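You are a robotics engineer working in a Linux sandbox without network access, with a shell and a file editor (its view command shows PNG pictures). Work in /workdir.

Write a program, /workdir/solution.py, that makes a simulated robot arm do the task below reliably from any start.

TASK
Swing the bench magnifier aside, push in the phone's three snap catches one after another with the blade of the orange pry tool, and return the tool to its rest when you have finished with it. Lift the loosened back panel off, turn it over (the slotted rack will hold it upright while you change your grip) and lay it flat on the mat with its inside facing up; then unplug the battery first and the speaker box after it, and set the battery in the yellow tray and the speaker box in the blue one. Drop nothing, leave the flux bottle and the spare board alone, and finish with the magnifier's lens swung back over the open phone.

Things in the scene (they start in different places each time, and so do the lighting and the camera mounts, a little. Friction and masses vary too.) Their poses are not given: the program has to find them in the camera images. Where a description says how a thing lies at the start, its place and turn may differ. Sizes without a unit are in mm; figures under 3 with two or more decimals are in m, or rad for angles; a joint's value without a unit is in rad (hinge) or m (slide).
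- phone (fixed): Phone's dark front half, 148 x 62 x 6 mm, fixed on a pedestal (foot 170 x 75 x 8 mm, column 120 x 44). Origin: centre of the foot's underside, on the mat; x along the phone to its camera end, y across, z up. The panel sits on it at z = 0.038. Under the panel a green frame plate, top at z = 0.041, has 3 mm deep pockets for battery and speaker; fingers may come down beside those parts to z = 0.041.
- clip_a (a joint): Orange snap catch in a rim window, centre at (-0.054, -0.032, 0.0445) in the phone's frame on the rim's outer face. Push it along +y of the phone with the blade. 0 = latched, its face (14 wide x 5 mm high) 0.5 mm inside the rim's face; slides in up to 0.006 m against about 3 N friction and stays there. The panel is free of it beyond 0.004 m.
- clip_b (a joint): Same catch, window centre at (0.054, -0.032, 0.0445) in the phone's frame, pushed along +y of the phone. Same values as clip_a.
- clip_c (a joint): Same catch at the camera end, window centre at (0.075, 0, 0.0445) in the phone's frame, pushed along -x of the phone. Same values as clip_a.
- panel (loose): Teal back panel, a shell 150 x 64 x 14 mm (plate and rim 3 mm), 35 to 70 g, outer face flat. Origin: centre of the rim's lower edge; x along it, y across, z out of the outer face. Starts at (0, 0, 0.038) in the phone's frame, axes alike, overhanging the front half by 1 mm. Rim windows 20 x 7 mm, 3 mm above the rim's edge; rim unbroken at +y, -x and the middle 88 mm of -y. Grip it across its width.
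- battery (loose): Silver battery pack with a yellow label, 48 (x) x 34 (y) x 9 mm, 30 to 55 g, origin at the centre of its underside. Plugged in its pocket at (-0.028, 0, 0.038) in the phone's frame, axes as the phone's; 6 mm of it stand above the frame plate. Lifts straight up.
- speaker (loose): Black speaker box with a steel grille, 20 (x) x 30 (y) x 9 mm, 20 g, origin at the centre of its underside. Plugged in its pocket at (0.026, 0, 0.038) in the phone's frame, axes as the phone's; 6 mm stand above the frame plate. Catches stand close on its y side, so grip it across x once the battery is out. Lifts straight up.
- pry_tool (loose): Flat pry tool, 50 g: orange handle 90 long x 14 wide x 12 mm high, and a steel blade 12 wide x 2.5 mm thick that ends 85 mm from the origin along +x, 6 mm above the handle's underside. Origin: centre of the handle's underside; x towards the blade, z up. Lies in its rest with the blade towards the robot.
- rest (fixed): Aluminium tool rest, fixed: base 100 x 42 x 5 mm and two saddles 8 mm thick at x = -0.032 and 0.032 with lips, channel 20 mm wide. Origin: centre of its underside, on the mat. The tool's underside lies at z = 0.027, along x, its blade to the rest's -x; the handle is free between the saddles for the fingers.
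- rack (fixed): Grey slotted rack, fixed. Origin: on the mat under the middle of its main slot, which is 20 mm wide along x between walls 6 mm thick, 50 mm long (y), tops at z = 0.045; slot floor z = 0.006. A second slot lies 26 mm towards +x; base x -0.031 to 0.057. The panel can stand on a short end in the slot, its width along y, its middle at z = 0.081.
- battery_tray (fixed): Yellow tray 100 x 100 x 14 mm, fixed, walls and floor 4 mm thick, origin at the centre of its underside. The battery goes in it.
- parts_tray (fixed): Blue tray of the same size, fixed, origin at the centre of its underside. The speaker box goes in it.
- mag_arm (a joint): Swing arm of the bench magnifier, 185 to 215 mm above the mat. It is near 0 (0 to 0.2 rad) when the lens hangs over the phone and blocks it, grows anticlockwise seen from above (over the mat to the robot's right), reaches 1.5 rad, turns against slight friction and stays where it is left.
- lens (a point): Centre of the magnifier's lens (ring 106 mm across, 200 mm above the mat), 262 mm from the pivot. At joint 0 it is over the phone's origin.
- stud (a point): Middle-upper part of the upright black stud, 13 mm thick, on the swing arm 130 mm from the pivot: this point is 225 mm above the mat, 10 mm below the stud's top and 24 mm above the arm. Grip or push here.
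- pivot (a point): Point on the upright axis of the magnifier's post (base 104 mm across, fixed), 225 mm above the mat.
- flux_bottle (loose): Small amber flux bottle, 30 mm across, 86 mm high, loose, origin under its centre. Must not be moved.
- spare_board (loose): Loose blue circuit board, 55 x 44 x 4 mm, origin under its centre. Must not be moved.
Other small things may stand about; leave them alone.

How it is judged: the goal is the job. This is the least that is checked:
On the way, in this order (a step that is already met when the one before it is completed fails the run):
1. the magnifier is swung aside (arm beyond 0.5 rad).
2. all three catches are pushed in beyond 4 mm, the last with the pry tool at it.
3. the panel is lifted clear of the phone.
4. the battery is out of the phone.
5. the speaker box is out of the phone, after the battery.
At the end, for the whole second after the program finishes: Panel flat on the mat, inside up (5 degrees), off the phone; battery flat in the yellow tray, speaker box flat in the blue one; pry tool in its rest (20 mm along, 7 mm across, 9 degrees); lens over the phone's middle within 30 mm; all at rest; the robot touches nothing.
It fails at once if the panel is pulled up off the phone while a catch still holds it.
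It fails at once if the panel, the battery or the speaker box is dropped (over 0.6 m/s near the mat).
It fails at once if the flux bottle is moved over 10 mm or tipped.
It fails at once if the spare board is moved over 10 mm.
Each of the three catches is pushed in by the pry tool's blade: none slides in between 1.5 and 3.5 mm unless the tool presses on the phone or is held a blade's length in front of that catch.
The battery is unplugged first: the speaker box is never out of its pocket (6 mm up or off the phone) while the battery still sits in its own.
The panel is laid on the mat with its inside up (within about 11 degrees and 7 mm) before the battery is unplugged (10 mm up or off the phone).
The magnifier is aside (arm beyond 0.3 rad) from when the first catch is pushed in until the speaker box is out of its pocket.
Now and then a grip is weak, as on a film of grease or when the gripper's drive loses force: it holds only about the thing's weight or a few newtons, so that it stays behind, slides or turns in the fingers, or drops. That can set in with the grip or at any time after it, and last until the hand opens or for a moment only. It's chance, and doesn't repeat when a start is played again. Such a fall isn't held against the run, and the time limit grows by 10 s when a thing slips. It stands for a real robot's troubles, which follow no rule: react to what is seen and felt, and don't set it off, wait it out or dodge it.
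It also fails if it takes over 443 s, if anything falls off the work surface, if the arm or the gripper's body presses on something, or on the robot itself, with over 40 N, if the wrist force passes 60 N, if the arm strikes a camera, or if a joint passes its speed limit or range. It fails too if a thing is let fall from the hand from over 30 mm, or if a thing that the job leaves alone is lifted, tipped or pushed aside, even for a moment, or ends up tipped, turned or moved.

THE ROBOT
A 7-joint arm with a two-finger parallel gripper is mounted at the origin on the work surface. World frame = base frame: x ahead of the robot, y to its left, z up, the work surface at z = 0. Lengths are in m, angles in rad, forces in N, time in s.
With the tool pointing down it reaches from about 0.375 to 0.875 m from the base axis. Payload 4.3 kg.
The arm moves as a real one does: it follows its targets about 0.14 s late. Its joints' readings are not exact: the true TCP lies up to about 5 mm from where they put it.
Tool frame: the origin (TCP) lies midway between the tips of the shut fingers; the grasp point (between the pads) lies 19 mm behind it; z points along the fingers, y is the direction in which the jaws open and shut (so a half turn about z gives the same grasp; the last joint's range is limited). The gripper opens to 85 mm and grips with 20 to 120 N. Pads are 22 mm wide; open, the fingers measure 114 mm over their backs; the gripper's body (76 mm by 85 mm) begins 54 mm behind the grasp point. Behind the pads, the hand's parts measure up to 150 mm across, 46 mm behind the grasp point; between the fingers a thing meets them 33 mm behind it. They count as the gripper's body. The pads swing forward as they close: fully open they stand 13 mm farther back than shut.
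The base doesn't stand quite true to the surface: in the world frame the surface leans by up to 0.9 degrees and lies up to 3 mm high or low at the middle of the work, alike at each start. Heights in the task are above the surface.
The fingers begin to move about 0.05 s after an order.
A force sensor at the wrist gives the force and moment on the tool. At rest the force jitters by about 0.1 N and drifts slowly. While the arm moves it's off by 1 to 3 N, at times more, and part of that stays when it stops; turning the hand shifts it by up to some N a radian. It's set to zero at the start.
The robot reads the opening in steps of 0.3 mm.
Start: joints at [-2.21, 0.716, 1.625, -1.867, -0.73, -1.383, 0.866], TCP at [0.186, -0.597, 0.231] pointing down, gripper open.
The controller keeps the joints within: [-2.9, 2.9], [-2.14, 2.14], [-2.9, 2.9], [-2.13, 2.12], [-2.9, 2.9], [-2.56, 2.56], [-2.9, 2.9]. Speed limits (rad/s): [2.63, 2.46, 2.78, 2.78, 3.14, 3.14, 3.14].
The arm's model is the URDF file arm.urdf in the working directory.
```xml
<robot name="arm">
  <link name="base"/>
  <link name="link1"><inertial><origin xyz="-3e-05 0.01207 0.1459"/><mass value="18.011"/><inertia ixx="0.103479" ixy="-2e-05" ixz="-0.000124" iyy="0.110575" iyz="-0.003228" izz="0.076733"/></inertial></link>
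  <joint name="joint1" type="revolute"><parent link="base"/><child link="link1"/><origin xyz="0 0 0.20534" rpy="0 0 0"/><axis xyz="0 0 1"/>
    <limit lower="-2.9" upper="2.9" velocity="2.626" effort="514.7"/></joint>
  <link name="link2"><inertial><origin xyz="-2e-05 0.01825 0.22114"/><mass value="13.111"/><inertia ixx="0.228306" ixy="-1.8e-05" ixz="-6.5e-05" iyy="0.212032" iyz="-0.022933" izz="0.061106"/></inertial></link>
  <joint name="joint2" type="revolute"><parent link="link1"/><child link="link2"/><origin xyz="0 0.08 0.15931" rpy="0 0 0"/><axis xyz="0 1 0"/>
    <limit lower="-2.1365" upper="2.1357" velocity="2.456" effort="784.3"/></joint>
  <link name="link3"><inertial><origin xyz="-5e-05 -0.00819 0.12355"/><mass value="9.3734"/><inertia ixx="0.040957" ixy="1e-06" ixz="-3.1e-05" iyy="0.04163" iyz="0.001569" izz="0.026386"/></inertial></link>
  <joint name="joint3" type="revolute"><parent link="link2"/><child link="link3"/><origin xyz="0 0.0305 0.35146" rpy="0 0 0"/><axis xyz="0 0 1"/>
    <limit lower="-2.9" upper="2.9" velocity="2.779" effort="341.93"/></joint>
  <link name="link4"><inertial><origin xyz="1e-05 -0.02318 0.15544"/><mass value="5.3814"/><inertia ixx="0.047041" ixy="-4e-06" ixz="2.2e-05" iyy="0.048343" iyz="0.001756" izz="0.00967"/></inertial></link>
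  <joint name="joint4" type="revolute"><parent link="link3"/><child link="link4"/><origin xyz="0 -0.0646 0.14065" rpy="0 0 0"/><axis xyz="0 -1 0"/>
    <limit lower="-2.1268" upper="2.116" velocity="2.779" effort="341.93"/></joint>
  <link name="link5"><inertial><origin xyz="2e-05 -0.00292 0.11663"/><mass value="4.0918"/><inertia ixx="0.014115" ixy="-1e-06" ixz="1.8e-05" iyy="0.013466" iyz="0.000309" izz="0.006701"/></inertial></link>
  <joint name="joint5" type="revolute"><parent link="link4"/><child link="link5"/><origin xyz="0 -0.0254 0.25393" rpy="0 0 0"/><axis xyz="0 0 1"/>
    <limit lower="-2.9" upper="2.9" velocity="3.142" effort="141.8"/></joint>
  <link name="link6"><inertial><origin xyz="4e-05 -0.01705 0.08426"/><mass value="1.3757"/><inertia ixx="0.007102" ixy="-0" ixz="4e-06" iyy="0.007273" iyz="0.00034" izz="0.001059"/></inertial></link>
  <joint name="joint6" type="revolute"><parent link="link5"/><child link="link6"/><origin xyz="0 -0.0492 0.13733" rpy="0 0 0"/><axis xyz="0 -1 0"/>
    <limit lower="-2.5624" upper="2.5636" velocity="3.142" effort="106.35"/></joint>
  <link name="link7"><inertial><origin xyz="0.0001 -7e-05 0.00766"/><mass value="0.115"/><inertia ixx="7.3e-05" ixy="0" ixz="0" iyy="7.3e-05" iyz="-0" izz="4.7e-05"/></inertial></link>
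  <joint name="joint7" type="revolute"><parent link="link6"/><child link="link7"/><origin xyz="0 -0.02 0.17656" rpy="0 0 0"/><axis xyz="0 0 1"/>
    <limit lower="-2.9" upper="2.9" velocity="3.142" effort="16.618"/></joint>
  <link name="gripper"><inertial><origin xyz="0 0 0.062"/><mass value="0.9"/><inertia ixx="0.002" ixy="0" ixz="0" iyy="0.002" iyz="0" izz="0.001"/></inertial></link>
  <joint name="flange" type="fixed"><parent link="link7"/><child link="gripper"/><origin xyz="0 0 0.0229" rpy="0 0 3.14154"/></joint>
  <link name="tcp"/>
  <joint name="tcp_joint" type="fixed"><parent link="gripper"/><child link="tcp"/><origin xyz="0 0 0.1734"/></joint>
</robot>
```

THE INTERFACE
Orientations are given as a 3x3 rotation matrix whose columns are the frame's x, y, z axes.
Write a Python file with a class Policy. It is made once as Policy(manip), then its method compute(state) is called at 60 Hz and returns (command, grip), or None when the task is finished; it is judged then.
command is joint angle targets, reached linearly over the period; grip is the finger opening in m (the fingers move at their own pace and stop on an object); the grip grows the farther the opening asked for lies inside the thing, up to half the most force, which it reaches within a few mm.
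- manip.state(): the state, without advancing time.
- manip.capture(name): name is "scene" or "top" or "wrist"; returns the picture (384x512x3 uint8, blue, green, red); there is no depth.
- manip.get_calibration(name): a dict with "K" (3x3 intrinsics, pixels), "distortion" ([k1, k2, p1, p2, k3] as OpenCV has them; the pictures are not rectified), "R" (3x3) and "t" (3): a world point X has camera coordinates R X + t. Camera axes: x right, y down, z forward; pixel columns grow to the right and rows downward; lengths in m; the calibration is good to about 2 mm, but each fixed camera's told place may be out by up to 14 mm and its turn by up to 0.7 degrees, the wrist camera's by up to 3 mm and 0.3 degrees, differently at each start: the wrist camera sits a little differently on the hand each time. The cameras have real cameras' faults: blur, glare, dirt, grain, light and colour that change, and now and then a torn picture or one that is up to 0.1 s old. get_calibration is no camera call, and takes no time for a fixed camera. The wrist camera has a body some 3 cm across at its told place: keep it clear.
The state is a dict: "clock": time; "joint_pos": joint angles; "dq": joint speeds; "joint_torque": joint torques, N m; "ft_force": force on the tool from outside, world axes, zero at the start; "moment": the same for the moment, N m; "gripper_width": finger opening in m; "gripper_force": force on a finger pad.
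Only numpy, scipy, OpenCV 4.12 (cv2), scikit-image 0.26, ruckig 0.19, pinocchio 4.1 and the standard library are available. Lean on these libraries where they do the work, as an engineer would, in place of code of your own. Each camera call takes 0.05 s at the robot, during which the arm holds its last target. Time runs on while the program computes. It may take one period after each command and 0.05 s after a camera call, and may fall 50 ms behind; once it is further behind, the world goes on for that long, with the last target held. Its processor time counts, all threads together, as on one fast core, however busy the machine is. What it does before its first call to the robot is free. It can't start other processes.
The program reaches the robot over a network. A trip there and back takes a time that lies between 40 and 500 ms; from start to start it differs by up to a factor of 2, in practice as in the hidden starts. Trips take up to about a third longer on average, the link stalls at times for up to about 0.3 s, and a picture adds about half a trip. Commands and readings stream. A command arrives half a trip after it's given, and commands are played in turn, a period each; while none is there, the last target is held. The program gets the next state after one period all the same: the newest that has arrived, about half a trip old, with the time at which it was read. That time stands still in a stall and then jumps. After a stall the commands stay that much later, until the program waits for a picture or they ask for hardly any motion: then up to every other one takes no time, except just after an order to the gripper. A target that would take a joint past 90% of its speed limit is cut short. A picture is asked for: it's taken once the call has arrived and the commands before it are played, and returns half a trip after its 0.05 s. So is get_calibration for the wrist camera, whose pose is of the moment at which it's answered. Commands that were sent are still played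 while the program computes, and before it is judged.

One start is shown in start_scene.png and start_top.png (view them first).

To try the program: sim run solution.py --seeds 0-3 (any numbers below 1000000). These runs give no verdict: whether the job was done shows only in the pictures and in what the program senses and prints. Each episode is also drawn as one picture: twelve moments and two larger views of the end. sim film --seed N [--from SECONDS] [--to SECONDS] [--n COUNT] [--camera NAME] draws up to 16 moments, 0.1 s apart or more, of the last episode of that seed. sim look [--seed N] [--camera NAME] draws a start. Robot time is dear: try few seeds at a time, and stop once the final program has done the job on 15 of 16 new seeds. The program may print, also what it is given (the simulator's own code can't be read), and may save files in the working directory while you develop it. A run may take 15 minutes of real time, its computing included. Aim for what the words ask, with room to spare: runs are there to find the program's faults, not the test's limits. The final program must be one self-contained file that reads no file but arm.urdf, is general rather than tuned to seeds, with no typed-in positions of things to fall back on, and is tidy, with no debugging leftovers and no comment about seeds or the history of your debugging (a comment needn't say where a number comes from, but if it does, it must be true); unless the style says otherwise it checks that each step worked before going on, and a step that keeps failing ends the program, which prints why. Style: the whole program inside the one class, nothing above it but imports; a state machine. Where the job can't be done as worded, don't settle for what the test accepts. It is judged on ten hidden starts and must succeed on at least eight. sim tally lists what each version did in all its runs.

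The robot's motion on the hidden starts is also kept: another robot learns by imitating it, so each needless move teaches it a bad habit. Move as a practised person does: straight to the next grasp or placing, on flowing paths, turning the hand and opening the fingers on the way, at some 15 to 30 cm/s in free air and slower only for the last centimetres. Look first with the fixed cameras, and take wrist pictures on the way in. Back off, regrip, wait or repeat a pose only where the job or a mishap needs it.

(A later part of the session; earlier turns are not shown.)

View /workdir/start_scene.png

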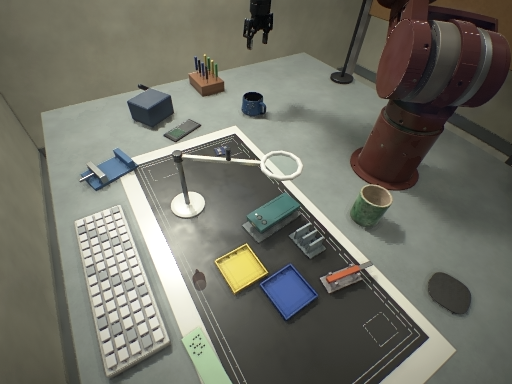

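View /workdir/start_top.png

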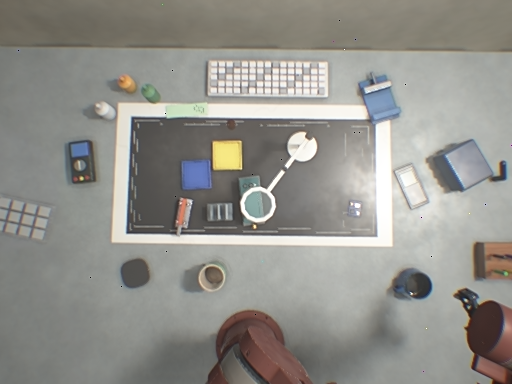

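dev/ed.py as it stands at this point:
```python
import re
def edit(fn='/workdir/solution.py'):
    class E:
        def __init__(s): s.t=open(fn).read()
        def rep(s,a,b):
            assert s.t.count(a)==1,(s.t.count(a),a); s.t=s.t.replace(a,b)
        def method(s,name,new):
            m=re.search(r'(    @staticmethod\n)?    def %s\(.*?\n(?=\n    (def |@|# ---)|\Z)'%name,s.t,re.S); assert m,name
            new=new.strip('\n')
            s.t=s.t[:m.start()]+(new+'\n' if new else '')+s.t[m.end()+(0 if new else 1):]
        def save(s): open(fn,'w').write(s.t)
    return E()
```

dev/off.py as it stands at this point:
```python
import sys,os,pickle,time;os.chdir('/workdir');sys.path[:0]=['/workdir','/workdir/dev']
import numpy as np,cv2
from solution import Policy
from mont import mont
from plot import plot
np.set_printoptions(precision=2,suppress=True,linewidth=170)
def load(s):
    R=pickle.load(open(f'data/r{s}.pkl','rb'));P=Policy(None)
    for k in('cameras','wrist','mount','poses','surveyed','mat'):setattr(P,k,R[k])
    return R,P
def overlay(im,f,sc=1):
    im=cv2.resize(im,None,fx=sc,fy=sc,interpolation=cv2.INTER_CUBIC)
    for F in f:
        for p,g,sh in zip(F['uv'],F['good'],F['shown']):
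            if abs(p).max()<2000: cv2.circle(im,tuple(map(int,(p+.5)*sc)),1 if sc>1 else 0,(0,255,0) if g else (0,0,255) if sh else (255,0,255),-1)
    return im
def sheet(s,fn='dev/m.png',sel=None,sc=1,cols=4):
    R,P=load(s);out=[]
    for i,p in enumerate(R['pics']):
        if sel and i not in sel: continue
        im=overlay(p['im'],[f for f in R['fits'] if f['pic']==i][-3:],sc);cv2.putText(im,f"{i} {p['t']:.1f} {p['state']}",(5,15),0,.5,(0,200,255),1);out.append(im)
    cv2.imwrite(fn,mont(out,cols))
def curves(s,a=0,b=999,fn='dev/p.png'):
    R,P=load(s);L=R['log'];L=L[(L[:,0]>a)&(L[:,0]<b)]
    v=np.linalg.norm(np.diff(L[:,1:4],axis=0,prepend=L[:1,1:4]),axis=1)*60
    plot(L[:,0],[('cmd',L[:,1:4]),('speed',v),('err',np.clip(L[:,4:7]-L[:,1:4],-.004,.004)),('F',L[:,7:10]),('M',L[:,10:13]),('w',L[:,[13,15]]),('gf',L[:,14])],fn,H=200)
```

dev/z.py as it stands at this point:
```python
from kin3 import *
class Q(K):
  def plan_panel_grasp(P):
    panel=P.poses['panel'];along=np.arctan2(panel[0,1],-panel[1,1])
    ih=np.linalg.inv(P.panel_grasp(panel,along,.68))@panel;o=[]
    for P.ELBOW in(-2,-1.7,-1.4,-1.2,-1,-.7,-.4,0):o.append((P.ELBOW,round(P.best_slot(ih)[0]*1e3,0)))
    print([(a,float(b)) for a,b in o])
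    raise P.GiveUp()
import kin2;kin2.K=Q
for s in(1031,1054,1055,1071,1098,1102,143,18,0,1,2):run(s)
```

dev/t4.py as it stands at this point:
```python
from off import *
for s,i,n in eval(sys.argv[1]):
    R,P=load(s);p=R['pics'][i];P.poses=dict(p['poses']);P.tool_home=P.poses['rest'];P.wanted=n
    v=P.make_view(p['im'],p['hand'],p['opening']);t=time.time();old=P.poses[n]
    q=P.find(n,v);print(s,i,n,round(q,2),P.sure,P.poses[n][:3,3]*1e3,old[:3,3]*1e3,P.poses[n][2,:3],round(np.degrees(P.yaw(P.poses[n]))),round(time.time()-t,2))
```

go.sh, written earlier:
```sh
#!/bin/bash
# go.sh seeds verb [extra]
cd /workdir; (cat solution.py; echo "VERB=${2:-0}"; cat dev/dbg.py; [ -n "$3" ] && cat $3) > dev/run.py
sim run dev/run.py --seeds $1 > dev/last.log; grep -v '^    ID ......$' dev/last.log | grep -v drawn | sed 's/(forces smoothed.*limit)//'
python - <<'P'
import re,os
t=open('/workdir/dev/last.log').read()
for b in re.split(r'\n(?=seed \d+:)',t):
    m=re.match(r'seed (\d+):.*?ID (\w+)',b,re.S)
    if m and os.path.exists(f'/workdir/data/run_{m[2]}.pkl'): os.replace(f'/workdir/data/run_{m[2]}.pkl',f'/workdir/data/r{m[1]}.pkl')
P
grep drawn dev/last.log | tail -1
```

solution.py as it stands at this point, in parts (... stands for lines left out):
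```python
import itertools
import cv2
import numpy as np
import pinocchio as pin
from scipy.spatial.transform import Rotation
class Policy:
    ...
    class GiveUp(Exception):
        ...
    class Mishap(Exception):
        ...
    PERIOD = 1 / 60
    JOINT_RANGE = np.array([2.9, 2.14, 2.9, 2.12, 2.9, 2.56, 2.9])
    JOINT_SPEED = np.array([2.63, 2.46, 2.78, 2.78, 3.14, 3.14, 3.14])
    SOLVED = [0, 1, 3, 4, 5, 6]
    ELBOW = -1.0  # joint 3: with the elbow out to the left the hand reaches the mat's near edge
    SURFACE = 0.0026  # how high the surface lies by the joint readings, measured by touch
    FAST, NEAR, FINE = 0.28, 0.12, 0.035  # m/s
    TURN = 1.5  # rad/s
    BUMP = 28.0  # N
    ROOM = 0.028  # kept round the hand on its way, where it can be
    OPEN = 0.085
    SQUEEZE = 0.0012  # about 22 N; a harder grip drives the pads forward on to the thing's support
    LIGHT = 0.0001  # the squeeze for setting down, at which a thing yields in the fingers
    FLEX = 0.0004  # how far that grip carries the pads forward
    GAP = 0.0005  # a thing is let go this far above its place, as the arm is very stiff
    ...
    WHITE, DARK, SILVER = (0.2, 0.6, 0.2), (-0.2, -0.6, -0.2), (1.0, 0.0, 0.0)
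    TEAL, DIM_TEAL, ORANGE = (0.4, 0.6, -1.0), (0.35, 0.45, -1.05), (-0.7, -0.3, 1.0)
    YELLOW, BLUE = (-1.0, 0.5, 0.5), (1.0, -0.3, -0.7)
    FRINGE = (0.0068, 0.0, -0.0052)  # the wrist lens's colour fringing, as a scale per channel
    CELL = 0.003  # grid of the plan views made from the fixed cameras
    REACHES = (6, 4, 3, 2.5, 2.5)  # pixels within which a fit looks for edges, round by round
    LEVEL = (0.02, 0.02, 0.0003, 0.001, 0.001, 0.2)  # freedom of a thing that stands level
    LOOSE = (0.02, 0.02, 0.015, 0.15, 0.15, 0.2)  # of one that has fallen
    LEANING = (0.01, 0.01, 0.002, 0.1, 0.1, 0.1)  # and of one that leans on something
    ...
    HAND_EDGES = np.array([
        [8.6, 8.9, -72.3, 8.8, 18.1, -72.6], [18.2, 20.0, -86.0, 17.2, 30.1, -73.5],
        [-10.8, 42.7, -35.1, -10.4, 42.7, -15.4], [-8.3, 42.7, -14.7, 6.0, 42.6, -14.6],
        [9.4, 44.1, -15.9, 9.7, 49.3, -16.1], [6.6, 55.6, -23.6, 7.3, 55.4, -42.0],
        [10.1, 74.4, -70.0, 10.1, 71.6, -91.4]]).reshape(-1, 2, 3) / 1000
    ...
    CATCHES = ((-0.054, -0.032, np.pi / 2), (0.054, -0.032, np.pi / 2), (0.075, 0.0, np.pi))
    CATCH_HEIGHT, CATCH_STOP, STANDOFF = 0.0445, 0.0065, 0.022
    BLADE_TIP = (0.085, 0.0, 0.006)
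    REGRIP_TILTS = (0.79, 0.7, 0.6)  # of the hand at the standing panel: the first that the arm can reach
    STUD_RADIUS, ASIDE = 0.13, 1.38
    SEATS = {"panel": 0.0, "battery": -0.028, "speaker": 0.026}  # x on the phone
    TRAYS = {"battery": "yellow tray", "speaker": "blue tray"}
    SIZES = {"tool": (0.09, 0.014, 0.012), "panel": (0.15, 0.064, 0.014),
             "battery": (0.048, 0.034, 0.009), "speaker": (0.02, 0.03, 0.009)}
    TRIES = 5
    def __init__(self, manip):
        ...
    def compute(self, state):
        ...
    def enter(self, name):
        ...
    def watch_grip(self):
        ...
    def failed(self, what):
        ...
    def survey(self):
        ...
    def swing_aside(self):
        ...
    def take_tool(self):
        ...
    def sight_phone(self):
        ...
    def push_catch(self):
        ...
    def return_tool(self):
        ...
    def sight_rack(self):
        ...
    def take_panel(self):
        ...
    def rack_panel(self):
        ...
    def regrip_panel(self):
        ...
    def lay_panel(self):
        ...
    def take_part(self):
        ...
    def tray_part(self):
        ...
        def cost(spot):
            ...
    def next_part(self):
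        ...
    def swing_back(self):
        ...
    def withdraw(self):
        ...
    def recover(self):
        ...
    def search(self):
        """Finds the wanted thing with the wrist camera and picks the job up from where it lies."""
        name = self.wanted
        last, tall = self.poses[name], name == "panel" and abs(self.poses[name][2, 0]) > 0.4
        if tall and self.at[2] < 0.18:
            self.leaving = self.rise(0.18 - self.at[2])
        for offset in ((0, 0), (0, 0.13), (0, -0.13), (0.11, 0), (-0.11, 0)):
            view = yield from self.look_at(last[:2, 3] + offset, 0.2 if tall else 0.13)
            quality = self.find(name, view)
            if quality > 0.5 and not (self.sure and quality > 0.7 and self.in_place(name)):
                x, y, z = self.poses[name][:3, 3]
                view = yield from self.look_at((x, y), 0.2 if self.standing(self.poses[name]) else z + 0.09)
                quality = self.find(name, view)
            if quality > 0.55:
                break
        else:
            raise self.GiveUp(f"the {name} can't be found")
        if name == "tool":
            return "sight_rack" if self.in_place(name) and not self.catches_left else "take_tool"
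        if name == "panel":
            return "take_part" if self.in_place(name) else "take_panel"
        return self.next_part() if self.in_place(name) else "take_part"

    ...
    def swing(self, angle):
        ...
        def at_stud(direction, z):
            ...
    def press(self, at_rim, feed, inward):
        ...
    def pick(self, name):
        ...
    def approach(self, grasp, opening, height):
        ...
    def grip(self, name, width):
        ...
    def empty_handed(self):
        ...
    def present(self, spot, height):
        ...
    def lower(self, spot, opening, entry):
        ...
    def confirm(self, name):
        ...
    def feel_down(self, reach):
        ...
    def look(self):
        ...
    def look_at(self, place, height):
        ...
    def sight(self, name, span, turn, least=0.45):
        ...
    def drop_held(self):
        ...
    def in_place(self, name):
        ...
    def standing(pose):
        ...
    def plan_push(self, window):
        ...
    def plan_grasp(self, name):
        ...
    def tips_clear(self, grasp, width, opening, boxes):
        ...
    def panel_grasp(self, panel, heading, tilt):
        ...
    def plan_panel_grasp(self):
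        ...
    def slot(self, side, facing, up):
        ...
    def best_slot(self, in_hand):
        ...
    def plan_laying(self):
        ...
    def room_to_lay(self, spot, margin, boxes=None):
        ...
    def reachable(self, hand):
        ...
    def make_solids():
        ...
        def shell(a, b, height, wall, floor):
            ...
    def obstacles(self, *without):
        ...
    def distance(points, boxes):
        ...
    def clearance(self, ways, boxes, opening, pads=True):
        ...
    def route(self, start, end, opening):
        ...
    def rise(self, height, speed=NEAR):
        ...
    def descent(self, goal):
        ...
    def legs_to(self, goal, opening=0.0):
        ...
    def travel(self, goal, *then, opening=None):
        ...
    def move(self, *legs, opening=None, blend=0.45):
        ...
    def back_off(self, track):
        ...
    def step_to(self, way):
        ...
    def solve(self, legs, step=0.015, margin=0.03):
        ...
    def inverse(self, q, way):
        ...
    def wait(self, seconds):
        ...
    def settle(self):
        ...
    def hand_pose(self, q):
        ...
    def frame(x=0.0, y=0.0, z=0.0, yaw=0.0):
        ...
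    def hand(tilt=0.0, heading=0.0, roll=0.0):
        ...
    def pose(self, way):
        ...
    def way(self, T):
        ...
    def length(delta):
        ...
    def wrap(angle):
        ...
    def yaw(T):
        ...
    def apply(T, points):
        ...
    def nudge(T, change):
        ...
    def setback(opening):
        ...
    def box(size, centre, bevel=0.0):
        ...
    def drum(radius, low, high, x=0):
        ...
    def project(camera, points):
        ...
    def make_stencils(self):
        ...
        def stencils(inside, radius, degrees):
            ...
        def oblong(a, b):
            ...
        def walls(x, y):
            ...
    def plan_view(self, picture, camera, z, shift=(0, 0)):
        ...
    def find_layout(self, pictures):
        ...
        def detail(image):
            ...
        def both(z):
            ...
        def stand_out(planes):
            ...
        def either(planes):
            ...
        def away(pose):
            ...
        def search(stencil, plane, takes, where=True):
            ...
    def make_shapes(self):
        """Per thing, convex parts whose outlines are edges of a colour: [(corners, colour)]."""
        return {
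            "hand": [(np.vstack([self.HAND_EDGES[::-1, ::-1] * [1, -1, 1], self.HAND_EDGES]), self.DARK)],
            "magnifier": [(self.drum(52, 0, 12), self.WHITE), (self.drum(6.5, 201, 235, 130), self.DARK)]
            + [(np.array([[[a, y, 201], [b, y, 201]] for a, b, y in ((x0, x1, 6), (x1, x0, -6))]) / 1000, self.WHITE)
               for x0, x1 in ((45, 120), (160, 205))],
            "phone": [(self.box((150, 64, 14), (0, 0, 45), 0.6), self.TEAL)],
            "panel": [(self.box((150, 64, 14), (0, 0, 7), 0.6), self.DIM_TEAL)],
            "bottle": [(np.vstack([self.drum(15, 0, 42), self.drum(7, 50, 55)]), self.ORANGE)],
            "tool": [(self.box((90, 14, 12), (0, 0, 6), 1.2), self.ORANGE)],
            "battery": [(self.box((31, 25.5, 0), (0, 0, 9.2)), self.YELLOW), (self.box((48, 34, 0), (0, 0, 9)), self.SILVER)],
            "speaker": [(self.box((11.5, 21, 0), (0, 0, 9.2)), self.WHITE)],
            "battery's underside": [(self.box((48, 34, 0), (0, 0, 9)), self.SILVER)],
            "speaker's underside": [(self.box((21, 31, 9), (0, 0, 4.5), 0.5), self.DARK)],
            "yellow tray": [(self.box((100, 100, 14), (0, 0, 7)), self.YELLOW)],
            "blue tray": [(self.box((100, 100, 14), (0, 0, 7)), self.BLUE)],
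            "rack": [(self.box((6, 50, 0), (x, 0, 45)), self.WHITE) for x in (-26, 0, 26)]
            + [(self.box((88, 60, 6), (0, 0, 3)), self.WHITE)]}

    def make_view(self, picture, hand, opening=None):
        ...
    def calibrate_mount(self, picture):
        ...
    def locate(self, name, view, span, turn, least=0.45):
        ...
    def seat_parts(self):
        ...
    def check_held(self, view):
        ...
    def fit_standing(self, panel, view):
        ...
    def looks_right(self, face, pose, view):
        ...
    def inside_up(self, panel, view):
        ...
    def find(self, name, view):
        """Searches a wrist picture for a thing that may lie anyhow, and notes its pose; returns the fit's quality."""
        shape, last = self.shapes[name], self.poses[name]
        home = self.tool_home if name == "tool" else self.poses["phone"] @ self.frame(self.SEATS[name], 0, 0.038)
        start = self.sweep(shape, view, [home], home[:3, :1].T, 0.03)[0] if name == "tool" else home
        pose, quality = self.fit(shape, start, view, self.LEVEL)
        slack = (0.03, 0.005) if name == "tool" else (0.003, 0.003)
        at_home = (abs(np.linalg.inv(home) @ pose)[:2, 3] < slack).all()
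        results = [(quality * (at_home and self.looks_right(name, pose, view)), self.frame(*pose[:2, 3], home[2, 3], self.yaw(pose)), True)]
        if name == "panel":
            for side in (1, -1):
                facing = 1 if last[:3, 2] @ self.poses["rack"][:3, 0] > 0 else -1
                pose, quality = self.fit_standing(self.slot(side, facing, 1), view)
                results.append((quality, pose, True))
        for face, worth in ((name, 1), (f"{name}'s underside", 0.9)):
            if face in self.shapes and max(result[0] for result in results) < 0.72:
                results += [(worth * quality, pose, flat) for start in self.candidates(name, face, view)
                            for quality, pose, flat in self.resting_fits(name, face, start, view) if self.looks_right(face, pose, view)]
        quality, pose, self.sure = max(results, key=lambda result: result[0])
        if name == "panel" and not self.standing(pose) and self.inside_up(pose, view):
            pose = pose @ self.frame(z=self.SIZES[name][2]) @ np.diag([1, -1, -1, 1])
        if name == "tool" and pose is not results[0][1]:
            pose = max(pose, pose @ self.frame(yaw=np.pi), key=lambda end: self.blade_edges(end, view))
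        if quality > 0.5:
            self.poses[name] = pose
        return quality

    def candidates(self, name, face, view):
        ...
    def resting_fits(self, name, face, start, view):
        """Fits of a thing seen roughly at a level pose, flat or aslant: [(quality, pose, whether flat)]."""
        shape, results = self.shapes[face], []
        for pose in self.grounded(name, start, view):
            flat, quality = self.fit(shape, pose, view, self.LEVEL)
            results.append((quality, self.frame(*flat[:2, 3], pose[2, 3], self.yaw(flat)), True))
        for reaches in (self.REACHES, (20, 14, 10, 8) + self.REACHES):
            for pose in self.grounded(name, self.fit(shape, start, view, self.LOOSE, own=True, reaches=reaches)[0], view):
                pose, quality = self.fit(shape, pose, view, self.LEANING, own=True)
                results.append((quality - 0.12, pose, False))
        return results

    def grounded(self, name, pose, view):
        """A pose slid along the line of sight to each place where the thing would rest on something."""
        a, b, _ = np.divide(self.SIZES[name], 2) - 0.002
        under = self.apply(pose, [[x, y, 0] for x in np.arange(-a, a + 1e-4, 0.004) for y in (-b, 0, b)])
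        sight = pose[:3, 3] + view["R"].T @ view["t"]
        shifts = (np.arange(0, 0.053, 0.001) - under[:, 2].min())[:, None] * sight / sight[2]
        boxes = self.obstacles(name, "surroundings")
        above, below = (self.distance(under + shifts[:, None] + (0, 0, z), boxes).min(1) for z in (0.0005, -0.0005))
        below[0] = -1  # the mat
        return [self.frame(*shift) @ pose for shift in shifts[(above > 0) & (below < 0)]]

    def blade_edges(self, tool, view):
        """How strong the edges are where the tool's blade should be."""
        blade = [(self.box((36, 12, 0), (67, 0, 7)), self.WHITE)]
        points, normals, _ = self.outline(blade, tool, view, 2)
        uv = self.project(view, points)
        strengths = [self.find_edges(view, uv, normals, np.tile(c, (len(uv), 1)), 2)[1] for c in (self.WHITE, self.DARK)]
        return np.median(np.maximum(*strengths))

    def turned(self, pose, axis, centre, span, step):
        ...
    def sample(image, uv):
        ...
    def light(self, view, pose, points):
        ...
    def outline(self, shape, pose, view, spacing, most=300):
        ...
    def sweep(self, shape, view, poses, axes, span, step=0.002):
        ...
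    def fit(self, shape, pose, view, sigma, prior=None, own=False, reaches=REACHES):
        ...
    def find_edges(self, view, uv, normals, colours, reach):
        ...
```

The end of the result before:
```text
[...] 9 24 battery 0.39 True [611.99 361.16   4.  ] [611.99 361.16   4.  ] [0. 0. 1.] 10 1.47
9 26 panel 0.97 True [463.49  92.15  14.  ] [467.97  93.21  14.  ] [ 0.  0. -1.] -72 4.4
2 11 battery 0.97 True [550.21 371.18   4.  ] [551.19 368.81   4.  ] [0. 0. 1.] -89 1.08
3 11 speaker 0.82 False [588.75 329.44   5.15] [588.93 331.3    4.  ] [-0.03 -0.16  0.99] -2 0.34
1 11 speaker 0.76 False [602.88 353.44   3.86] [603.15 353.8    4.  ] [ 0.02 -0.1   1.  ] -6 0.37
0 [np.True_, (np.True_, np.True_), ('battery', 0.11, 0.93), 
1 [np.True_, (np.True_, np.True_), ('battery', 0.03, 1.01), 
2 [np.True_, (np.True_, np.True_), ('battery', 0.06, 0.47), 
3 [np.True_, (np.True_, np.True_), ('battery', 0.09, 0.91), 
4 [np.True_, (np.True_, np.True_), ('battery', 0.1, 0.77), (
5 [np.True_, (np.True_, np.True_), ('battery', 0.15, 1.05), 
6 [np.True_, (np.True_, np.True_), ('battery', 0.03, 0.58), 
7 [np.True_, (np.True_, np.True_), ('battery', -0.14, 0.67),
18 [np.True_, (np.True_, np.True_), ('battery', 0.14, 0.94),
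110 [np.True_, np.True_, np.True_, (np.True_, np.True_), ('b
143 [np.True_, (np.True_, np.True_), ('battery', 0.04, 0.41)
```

```bash
cd /workdir/dev && python - <<'E'
from ed import edit
e=edit()
e.rep('results.append((quality - 0.12, pose, False))','results.append((quality - 0.08, pose, False))')
e.rep('quality, pose, self.sure = max(results, key=lambda result: result[0])','quality, pose, self.sure = max(results, key=lambda result: result[0] + 0.14 * result[2])')
e.rep('if quality > 0.5 and not (self.sure and quality > 0.7 and self.in_place(name)):','if quality > 0.55 and not (quality > 0.68 and self.in_place(name)):')
e.rep('''            if quality > 0.55:
                break''','''            if quality > 0.68:
                break''')
e.rep('''        if quality > 0.5:
            self.poses[name] = pose''','''        if quality > 0.55:
            self.poses[name] = pose''')
e.save()
E
cat > z.py <<'E'
from off import *
R,P=load(9);out=[]
for i in(24,25):
    p=R['pics'][i];P.poses=dict(p['poses']);P.wanted='speaker'
    v=P.make_view(p['im'],p['hand'],p['opening']);f="speaker's underside"
    print([(T[:3,3]*1e3).round() for T in P.candidates('speaker',f,v)])
    st=P.sweep(P.shapes[f],v,P.turned(P.frame(.685,.09),(0,0,1),(.685,.09,0),1.57,.2),np.eye(3)[:2],.03)[0]
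    T,q=P.fit(P.shapes[f],st,v,P.LEVEL);print(T[:3,3],q,P.looks_right(f,T,v))
    im=np.pad(overlay(p['im'],[P.last],4),((200,200),(200,200),(0,0)));c=(P.last['uv'].mean(0)*4).astype(int);out.append(im[c[1]:c[1]+400,c[0]:c[0]+400])
cv2.imwrite('dev/m.png',mont(out,2))
E
python z.py;python t4.py "[(9,16,'panel'),(9,26,'battery'),(3,11,'speaker'),(1,11,'speaker')]"
```

View /workdir/dev/m.png

```text
[array([771.,  89.,   3.]), array([777., 239.,   3.]), array([759., 224.,  40.])]
[ 0.66  0.1  -0.  ] 0.36363636363636365 True
[array([473., 200.,   3.]), array([524., 197.,   3.]), array([452., 341.,  40.]), array([491., 206.,  40.]), array([485., 356.,  40.])]
[ 0.66  0.11 -0.  ] 0.3 True
9 16 panel 0.91 False [468.49 193.65  20.92] [473.5  238.93 140.05] [-0.    0.54  0.84] -31 3.55
9 26 battery 0.63 False [363.58 148.36   6.5 ] [611.99 361.16   4.  ] [ 0.09 -0.23  0.97] 86 1.71
3 11 speaker 0.86 False [588.75 329.44   5.15] [588.93 331.3    4.  ] [-0.03 -0.16  0.99] -2 0.33
1 11 speaker 0.7 True [602.91 354.68   4.  ] [603.15 353.8    4.  ] [0. 0. 1.] -5 0.38
```

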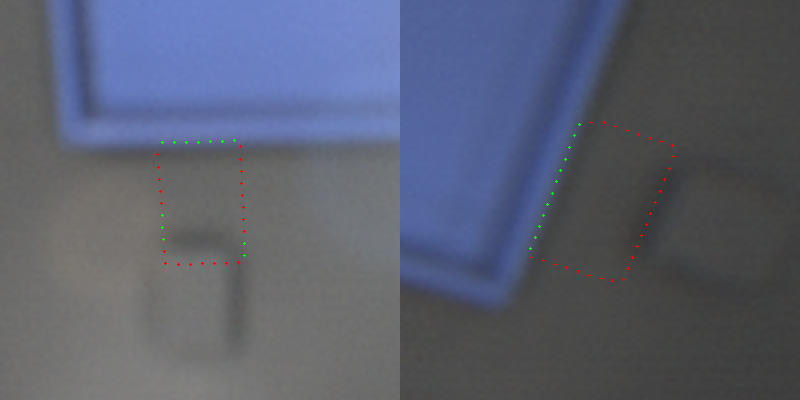

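```bash
cd /workdir/dev && python - <<'E'
from ed import edit
e=edit()
e.rep('''                results.append((quality - 0.08, pose, False))''','''                lowest = self.underside(name, pose)[:, 2].min()
                fallen_flat = self.underside(name, self.frame(*pose[:2, 3], lowest + 0.006, self.yaw(pose)))
                if self.distance(fallen_flat, self.obstacles(name)).min() < 0.004:  # there is something to lean on
                    results.append((quality - 0.08, pose, False))''')
e.rep('''        a, b, _ = np.divide(self.SIZES[name], 2) - 0.002
        under = self.apply(pose, [[x, y, 0] for x in np.arange(-a, a + 1e-4, 0.004) for y in (-b, 0, b)])
        sight = pose[:3, 3] + view["R"].T @ view["t"]
''','''        under, sight = self.underside(name, pose), pose[:3, 3] + view["R"].T @ view["t"]
''')
e.rep('''    def blade_edges(''','''    def underside(self, name, pose):
        a, b, _ = np.divide(self.SIZES[name], 2) - 0.002
        return self.apply(pose, [[x, y, 0] for x in np.arange(-a, a + 1e-4, 0.004) for y in (-b, 0, b)])

    def blade_edges(''')
e.save()
E
python t4.py "[(9,16,'panel'),(9,26,'battery'),(3,11,'speaker'),(1,11,'speaker')]"; export OMP_NUM_THREADS=1 OPENBLAS_NUM_THREADS=1;python kin2.py 0 1 2 3; ./go.sh 8,10,12 0 dev/inj.py
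```

```text
9 16 panel 0.91 False [468.49 193.65  20.92] [473.5  238.93 140.05] [-0.    0.54  0.84] -31 3.85
9 26 battery 0.37 True [611.99 361.16   4.  ] [611.99 361.16   4.  ] [0. 0. 1.] 10 1.97
3 11 speaker 0.71 True [589.11 330.28   4.  ] [588.93 331.3    4.  ] [0. 0. 1.] -1 0.99
1 11 speaker 0.7 True [602.91 354.68   4.  ] [603.15 353.8    4.  ] [0. 0. 1.] -5 1.31
0 done 55 0.09 0 {'magnifier': (14, 'push_catch')}
1 done 59 0.33 0 {}
2 done 57 0.07 0 {'magnifier': (14, 'push_catch')}
3 done 57 0.12 0 {}
seed 8: stopped at 60.49 s: the force at the wrist passed 60 N (60.49 s, 2.76 s of it while the program computed)
  peaks : {'wrist_N': 61.76, 'joint_speed': 0.59}
  printed:
    INJECT ('tool', 'sight_phone', 1.1, 0.25, 0.003) 17.2 [459.  89. 115.]
    17.8 s: the grip on the tool slackened
    19.1 s: the tool slipped out of the fingers
    32.6 s: the tool needs a fresh grip
    INJECT ('panel', 'rack_panel', 0.55, 0.25, 0.003) 59.2 [465. -77.  69.]
    59.7 s: the grip on the panel slackened
    60.1 s: the hand bumped into something in state rack_panel
seed 10: stopped at 40.93 s: the force at the wrist passed 60 N (40.93 s, 2.33 s of it while the program computed)
  peaks : {'wrist_N': 62.14, 'joint_speed': 0.57}
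  printed:
    INJECT ('tool', 'return_tool', 1.4, 0.25, 0.003) 32.6 [598.  21.  73.]
    33.4 s: the tool slipped out of the fingers
    33.7 s: the grip on the tool slackened
    34.1 s: the tool slipped out of the fingers
seed 12: stopped at 92.39 s: the force at the wrist passed 60 N (92.39 s, 5.44 s of it while the program computed)
  peaks : {'wrist_N': 60.64, 'joint_speed': 0.6}
  printed:
    INJECT ('tool', 'push_catch', 0.7, 0.25, 0.003) 17.9 [448. -54.  86.]
    18.3 s: the grip on the tool slackened
    18.5 s: the tool slipped out of the fingers
    30.3 s: the tool needs a fresh grip
    39.2 s: the grip on the tool slackened
    39.3 s: catch 1 didn't go in
    42.9 s: the tool has shifted 5 mm in the fingers
    45.3 s: the tool needs a fresh grip
    INJECT ('panel', 'lay_panel', 0.5, 0.3, 0.003) 78.6 [549. 142.  94.]
    78.9 s: the grip on the panel slackened
    82.5 s: the panel isn't seen to lie where it was put
    INJECT ('battery', 'tray_part', 1.6, 0.2, 0.003) 91.5 [679.  99.  35.]
3 run
seed 12 drawn, picture: /workdir/pics/film_105_12.png
```

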